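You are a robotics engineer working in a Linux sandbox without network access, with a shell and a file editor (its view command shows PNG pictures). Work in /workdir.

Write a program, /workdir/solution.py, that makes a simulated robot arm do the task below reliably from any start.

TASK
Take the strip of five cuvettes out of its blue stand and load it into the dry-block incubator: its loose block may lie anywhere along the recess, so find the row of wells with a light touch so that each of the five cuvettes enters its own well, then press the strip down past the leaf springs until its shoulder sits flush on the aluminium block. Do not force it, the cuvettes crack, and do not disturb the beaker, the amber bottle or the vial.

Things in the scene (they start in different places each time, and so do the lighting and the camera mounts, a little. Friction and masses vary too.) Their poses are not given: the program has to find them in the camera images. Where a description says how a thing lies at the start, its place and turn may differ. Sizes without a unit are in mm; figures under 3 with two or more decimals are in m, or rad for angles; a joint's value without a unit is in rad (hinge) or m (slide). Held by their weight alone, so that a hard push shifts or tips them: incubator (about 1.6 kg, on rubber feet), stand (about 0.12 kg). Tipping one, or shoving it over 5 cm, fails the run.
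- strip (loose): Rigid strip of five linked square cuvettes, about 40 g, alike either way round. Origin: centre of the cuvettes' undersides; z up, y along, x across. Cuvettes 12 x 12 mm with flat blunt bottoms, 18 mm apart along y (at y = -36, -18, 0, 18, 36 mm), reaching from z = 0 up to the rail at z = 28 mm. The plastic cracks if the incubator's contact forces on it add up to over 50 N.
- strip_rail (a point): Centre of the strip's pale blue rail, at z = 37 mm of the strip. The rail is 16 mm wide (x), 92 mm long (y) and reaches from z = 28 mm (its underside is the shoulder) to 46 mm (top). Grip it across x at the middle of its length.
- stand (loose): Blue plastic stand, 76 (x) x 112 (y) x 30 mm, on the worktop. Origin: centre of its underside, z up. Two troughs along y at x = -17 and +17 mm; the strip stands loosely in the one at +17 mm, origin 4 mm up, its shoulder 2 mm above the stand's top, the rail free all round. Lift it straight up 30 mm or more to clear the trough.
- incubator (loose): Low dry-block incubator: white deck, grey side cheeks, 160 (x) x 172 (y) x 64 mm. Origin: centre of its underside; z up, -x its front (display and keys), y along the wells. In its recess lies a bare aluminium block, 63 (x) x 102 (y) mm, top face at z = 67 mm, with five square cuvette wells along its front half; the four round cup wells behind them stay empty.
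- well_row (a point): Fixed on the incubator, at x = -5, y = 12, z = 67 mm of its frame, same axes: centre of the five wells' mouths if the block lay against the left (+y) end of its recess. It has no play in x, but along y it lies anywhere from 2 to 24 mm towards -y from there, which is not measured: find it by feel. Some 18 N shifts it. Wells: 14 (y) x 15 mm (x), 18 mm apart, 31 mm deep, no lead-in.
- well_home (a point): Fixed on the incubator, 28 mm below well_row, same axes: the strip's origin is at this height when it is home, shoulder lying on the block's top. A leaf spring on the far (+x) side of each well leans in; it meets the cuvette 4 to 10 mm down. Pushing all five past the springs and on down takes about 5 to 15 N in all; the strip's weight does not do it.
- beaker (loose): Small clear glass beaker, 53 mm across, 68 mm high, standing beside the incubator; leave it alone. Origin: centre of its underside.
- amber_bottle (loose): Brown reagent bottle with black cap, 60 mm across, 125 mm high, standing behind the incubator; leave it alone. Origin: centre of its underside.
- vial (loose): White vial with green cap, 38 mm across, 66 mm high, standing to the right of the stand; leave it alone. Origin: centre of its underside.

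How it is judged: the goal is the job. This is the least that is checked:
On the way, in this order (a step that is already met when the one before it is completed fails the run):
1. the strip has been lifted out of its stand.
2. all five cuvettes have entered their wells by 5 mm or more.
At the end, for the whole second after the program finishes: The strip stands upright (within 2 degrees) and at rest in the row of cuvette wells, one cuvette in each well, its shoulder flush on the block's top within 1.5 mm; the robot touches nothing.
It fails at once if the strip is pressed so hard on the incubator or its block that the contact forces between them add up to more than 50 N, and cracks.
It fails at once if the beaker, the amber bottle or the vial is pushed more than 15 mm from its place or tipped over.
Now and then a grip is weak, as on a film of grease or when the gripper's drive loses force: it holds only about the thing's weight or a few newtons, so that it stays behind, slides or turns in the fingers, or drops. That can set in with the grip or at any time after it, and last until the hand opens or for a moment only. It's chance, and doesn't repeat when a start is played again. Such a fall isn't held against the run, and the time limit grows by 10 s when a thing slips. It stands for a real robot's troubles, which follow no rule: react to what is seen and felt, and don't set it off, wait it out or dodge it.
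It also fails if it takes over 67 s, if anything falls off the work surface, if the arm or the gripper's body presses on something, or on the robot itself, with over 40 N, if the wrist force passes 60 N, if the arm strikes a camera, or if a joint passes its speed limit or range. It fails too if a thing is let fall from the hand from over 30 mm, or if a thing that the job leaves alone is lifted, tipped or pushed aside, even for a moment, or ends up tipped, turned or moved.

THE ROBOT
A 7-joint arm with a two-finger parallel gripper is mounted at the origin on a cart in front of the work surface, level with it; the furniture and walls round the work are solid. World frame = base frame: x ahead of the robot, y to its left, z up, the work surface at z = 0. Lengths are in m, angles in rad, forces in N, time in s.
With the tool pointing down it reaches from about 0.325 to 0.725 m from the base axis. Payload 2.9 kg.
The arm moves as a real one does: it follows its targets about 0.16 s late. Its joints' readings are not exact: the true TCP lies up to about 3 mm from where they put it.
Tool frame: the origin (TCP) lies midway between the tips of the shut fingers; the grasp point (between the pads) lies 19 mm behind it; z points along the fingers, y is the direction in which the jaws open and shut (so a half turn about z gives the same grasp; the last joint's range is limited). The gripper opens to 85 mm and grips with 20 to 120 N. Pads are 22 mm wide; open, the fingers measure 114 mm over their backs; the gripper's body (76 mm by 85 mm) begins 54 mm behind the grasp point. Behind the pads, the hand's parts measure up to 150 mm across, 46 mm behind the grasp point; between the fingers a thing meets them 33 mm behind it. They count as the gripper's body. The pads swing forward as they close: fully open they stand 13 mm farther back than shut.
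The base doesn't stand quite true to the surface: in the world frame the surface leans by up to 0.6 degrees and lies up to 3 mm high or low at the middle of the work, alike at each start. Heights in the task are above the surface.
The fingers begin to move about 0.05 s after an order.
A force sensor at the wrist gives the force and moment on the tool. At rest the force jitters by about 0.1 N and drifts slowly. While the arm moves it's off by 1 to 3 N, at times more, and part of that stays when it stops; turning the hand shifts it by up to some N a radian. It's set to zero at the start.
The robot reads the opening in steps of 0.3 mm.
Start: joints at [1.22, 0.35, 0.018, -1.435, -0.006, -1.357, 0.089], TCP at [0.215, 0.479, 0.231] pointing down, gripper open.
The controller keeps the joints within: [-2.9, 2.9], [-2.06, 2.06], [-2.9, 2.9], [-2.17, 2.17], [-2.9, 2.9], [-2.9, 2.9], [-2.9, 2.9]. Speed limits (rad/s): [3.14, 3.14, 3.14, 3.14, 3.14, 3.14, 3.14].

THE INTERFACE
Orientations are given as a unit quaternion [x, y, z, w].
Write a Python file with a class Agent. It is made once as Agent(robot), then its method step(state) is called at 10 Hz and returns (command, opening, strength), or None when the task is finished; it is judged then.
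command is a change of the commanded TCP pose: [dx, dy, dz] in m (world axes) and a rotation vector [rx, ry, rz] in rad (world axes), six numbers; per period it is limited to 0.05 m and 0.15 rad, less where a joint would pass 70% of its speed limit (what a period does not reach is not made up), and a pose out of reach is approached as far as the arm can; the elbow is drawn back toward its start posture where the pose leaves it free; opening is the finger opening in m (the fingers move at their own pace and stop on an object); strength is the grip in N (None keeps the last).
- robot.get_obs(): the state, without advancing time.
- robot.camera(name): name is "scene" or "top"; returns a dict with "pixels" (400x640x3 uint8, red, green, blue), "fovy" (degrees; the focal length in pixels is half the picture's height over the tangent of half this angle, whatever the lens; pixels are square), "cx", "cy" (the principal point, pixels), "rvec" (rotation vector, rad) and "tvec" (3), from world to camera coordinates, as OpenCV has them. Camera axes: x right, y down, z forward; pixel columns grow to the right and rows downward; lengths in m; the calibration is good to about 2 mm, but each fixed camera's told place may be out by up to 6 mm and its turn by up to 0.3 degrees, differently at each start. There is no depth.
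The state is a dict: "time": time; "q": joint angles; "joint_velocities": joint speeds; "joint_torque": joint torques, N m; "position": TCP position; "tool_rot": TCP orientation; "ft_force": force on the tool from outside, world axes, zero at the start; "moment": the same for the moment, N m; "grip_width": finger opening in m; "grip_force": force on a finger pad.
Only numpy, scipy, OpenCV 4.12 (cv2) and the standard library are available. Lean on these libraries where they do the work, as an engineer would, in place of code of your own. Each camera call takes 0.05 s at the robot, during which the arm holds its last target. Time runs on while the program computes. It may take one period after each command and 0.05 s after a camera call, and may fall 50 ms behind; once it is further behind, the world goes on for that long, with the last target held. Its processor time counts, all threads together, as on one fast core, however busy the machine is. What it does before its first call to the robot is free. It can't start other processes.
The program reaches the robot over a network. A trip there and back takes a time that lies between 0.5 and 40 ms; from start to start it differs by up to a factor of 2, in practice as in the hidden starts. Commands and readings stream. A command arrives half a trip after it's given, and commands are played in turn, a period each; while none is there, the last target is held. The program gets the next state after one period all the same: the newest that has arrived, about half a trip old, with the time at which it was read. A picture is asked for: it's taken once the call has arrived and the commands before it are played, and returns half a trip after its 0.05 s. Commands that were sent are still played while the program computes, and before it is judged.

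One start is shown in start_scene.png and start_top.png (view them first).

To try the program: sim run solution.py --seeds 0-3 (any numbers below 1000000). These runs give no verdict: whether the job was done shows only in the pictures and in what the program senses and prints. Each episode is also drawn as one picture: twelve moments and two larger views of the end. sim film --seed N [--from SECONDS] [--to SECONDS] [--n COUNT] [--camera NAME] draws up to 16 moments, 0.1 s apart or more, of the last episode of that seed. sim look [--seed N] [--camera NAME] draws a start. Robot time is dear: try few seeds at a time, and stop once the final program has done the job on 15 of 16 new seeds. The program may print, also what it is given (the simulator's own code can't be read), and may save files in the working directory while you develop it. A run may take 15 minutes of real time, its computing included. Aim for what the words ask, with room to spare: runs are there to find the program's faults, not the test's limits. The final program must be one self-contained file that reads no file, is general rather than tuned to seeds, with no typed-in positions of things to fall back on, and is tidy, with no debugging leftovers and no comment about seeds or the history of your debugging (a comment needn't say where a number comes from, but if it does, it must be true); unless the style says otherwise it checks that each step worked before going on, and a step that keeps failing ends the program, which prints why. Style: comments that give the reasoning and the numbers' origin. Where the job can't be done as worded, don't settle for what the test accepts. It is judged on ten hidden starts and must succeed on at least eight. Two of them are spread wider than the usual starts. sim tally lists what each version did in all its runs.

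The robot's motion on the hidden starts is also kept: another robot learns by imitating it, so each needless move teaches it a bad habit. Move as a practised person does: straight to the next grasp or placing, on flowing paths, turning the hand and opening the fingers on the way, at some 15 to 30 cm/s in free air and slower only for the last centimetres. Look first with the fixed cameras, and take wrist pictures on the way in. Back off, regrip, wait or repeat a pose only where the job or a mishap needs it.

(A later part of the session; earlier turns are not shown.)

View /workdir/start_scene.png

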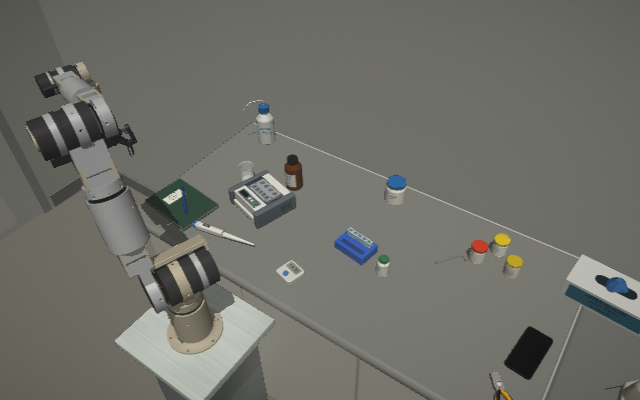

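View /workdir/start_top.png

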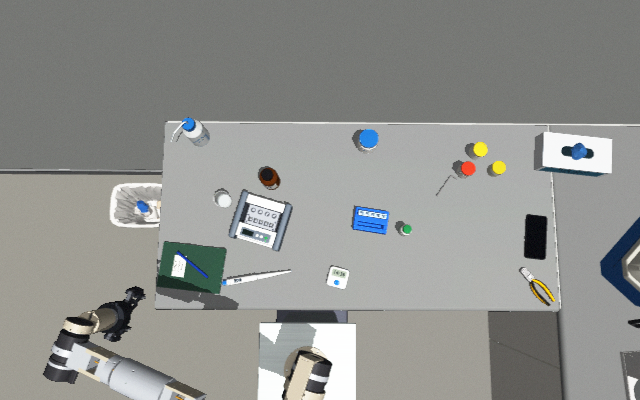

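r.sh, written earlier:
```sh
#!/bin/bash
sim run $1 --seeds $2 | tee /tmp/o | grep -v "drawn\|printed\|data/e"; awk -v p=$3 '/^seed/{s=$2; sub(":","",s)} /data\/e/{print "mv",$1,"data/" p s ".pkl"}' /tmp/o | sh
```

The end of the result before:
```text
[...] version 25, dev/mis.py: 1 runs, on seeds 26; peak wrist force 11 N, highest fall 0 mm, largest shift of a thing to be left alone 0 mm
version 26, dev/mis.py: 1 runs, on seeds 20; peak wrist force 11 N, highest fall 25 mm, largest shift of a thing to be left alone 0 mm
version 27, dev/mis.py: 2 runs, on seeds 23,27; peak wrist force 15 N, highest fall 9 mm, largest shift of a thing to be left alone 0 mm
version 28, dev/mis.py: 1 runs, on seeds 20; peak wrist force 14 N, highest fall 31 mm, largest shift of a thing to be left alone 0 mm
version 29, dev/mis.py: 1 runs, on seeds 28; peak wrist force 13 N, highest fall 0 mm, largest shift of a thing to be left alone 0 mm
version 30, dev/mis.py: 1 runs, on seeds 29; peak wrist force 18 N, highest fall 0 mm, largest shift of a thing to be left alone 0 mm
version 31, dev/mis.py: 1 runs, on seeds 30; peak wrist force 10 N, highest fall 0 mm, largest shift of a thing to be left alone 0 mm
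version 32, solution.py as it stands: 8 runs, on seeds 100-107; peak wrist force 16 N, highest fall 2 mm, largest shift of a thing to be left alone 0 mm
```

```bash
cd /workdir && cat solution.py dev/wrap_tail.py > dev/exp.py; cat dev/r.sh; dev/r.sh dev/exp.py 100,101,107 chk
```

```text
#!/bin/bash
sim run $1 --seeds $2 | tee /tmp/o | grep -v "drawn\|printed\|data/e"; awk -v p=$3 '/^seed/{s=$2; sub(":","",s)} /data\/e/{print "mv",$1,"data/" p s ".pkl"}' /tmp/o | sh
seed 100: ran (12.73 s, 0.16 s of it while the program computed)
  peaks (forces smoothed over 0.04 s; joint_speed as a share of its limit): {'wrist_N': 12.88, 'joint_speed': 0.3}
    aim [-3.1 -1.9] pitch 1.1
    lower True [-0.1 -0. ]
    pressed True home-aim [-1.  -0.3] dz -0.2
    proud 0.3
    The strip is home.
    pick:38 close:3 carry:23 lower:19 press:15 release:3 insert:9 end:1 gripF 61.2
seed 101: ran (13.32 s, 0.16 s of it while the program computed)
  peaks (forces smoothed over 0.04 s; joint_speed as a share of its limit): {'wrist_N': 11.42, 'joint_speed': 0.32}
    aim [2.6 1.3] pitch 0.9
    lower True [-0.3  0.5]
    pressed True home-aim [-1.3  0.1] dz -0.4
    proud -0.2
    The strip is home.
    pick:38 close:3 carry:26 lower:22 press:15 release:3 insert:9 end:1 gripF 62.3
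seed 107: ran (12.71 s, 0.15 s of it while the program computed)
  peaks (forces smoothed over 0.04 s; joint_speed as a share of its limit): {'wrist_N': 16.76, 'joint_speed': 0.26}
    aim [1.5 1.3] pitch 0.5
    lower True [-0. -0.]
    pressed True home-aim [-1.   0.1] dz -0.2
    proud 0.3
    The strip is home.
    pick:37 close:3 carry:23 lower:18 press:16 release:4 insert:9 end:1 gripF 61.3
3 run
```

```bash
cd /workdir && sim run solution.py --seeds 108-115; sim tally | tail -3
```

```text
seed 108: ran (12.91 s, 0.12 s of it while the program computed)
  peaks (forces smoothed over 0.04 s; joint_speed as a share of its limit): {'wrist_N': 18.39, 'joint_speed': 0.29}
  printed:
    The strip is home.
seed 109: ran (13.39 s, 0.12 s of it while the program computed)
  peaks (forces smoothed over 0.04 s; joint_speed as a share of its limit): {'wrist_N': 19.05, 'joint_speed': 0.3}
  printed:
    The strip is home.
seed 110: ran (13.89 s, 0.12 s of it while the program computed)
  peaks (forces smoothed over 0.04 s; joint_speed as a share of its limit): {'wrist_N': 16.24, 'joint_speed': 0.26}
  printed:
    The strip is home.
seed 111: ran (12.48 s, 0.12 s of it while the program computed)
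  peaks (forces smoothed over 0.04 s; joint_speed as a share of its limit): {'wrist_N': 14.08, 'joint_speed': 0.25}
  printed:
    The strip is home.
seed 112: ran (17.62 s, 0.11 s of it while the program computed)
  peaks (forces smoothed over 0.04 s; joint_speed as a share of its limit): {'wrist_N': 18.46, 'joint_speed': 0.29}
  printed:
    The strip is home.
seed 113: ran (13.67 s, 0.12 s of it while the program computed)
  peaks (forces smoothed over 0.04 s; joint_speed as a share of its limit): {'wrist_N': 12.08, 'joint_speed': 0.26}
  printed:
    The strip is home.
seed 114: ran (13.31 s, 0.11 s of it while the program computed)
  peaks (forces smoothed over 0.04 s; joint_speed as a share of its limit): {'wrist_N': 18.93, 'joint_speed': 0.35}
  printed:
    The strip is home.
seed 115: ran (16.53 s, 0.12 s of it while the program computed)
  peaks (forces smoothed over 0.04 s; joint_speed as a share of its limit): {'wrist_N': 16.15, 'joint_speed': 0.28}
  printed:
    The fingers don't hold the strip; looking for it.
    The strip is home.
seed 108 drawn, picture: /workdir/pics/film_77_108.png
seed 109 drawn, picture: /workdir/pics/film_77_109.png
seed 110 drawn, picture: /workdir/pics/film_77_110.png
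seed 111 drawn, picture: /workdir/pics/film_77_111.png
seed 112 drawn, picture: /workdir/pics/film_77_112.png
seed 113 drawn, picture: /workdir/pics/film_77_113.png
seed 114 drawn, picture: /workdir/pics/film_77_114.png
seed 115 drawn, picture: /workdir/pics/film_77_115.png
8 run
version 31, dev/mis.py: 1 runs, on seeds 30; peak wrist force 10 N, highest fall 0 mm, largest shift of a thing to be left alone 0 mm
version 32, solution.py as it stands: 16 runs, on seeds 100-115; peak wrist force 19 N, highest fall 2 mm, largest shift of a thing to be left alone 0 mm
version 33, dev/exp.py: 3 runs, on seeds 100-101,107; peak wrist force 17 N, highest fall 0 mm, largest shift of a thing to be left alone 0 mm
```

View /workdir/pics/film_77_112.png

```bash
cd /workdir && python3 -c "
import cv2,numpy as np
t=[]
for s in range(100,116):
    f='pics/film_%d_%d.png'%(66 if s<108 else 77,s)
    im=cv2.imread(f)[675:,600:]
    c=cv2.resize(im[130:290,170:370],(400,320),interpolation=cv2.INTER_CUBIC)
    cv2.putText(c,str(s),(5,20),0,0.7,(0,255,255),2); t.append(c)
cv2.imwrite('dev/ends.png',np.vstack([np.hstack(t[i:i+4]) for i in range(0,16,4)]))
"; grep -n -i "seed\|debug\|open(" solution.py
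```

View /workdir/dev/ends.png

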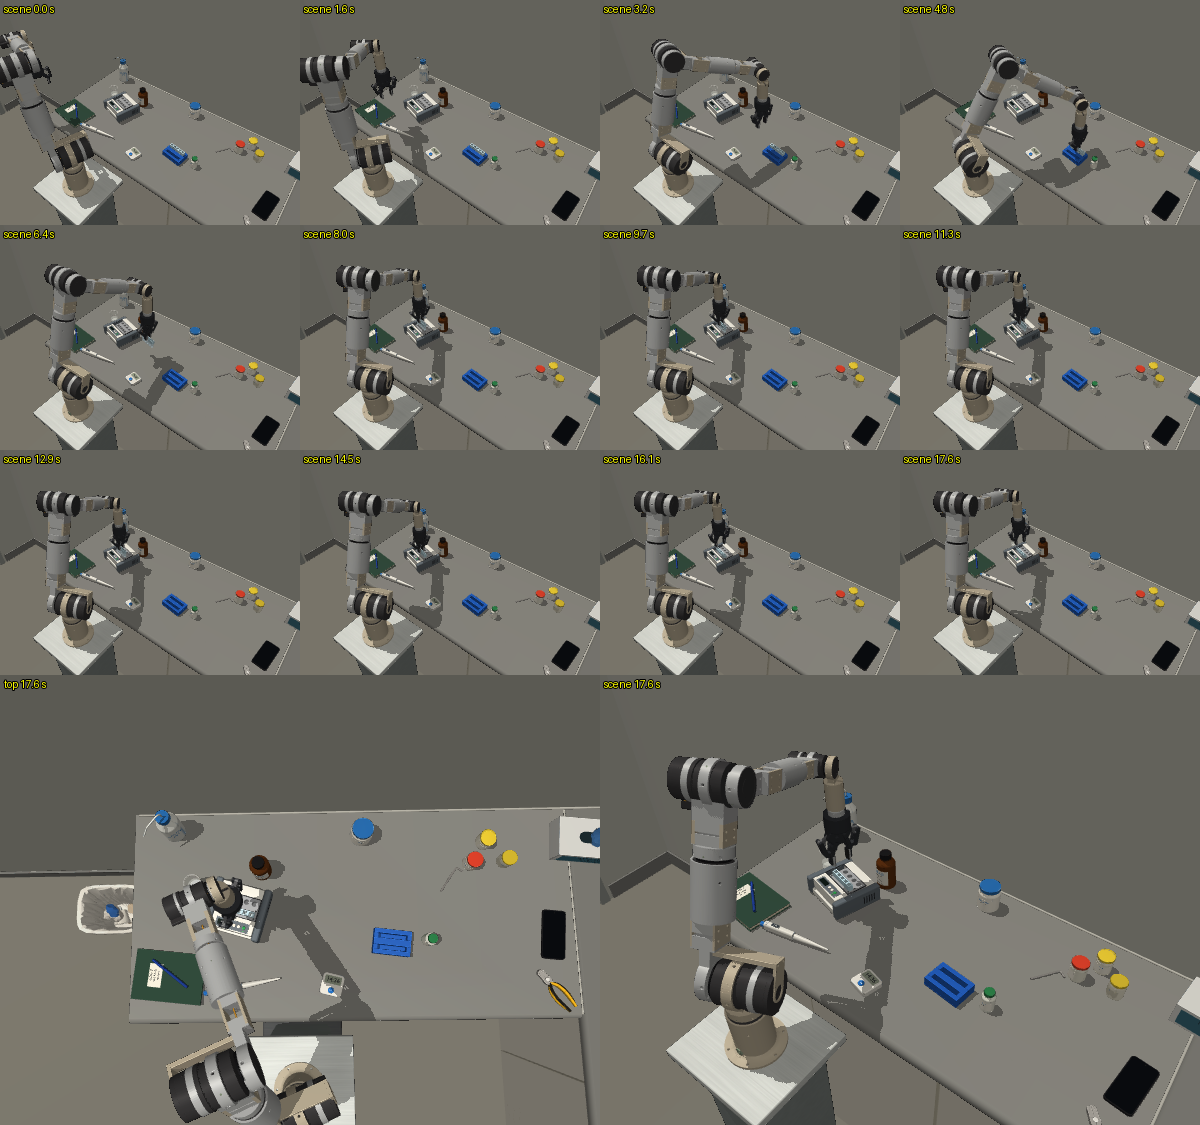

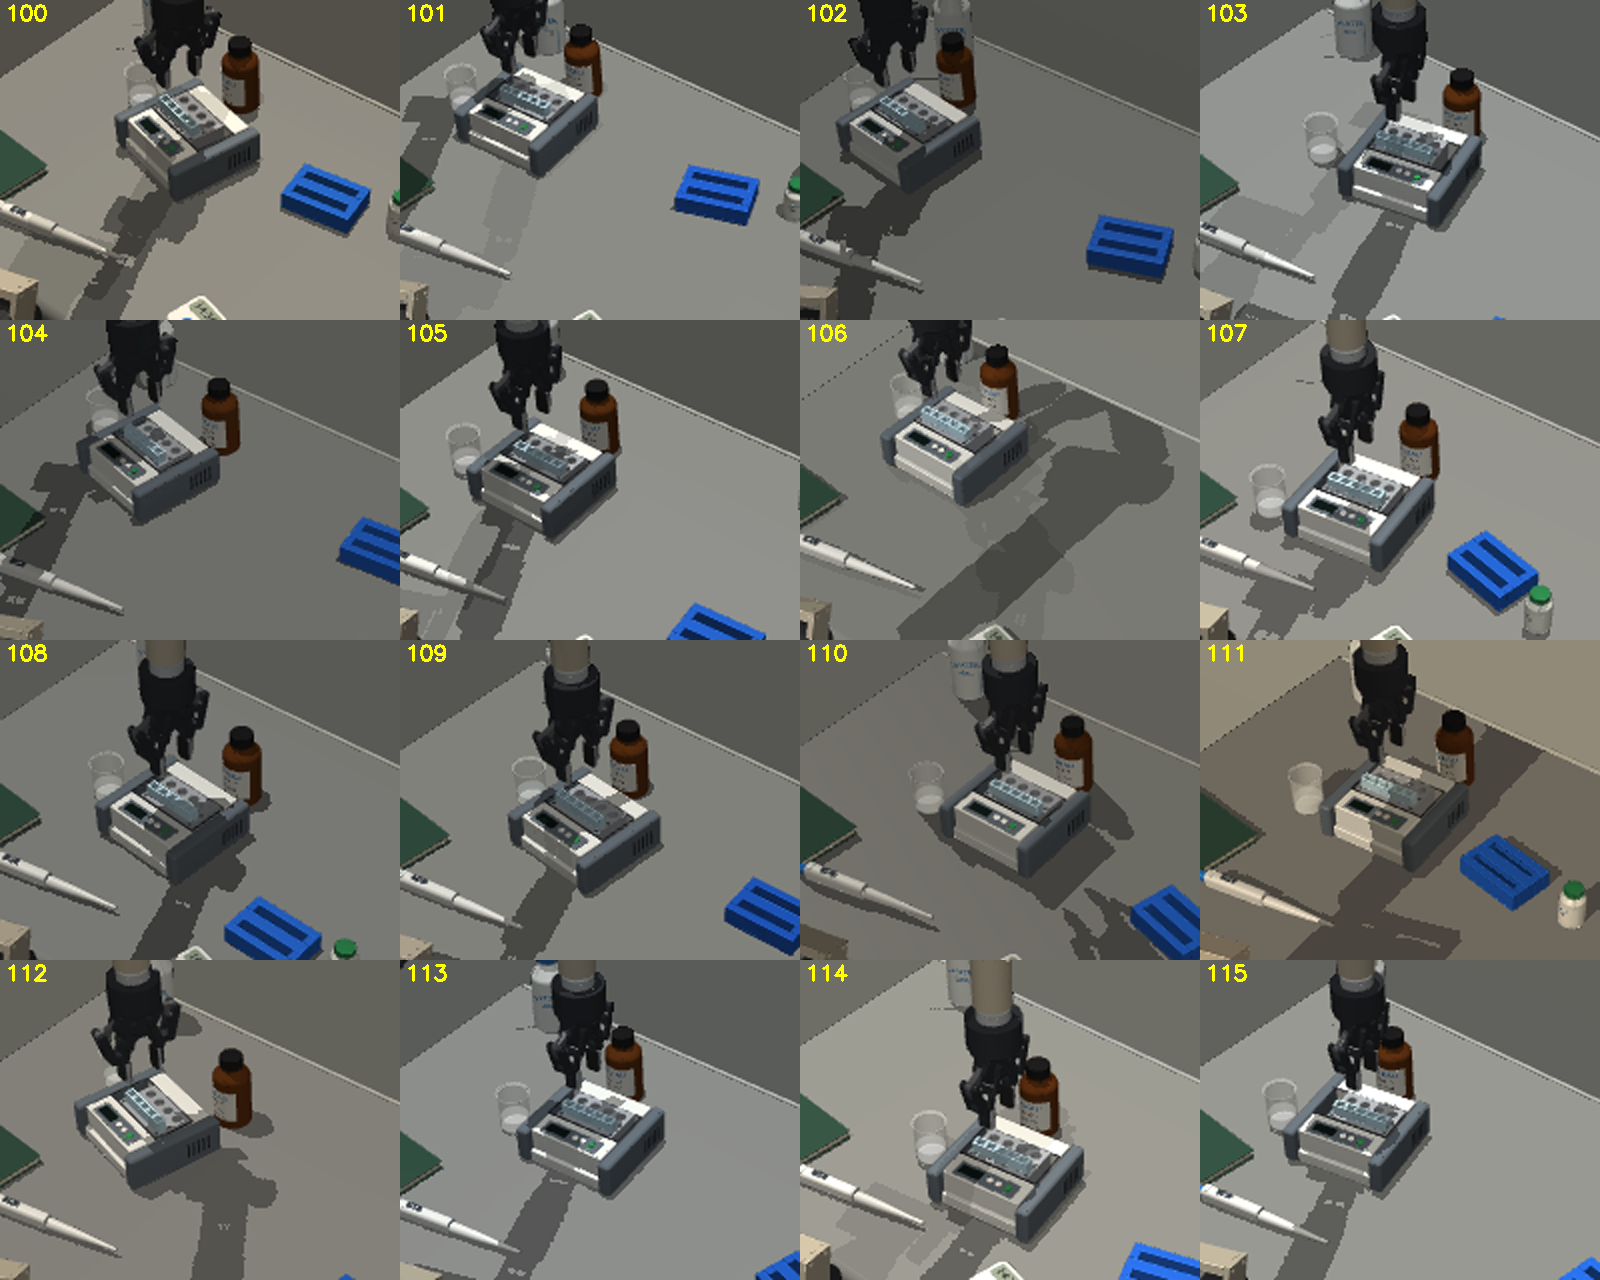

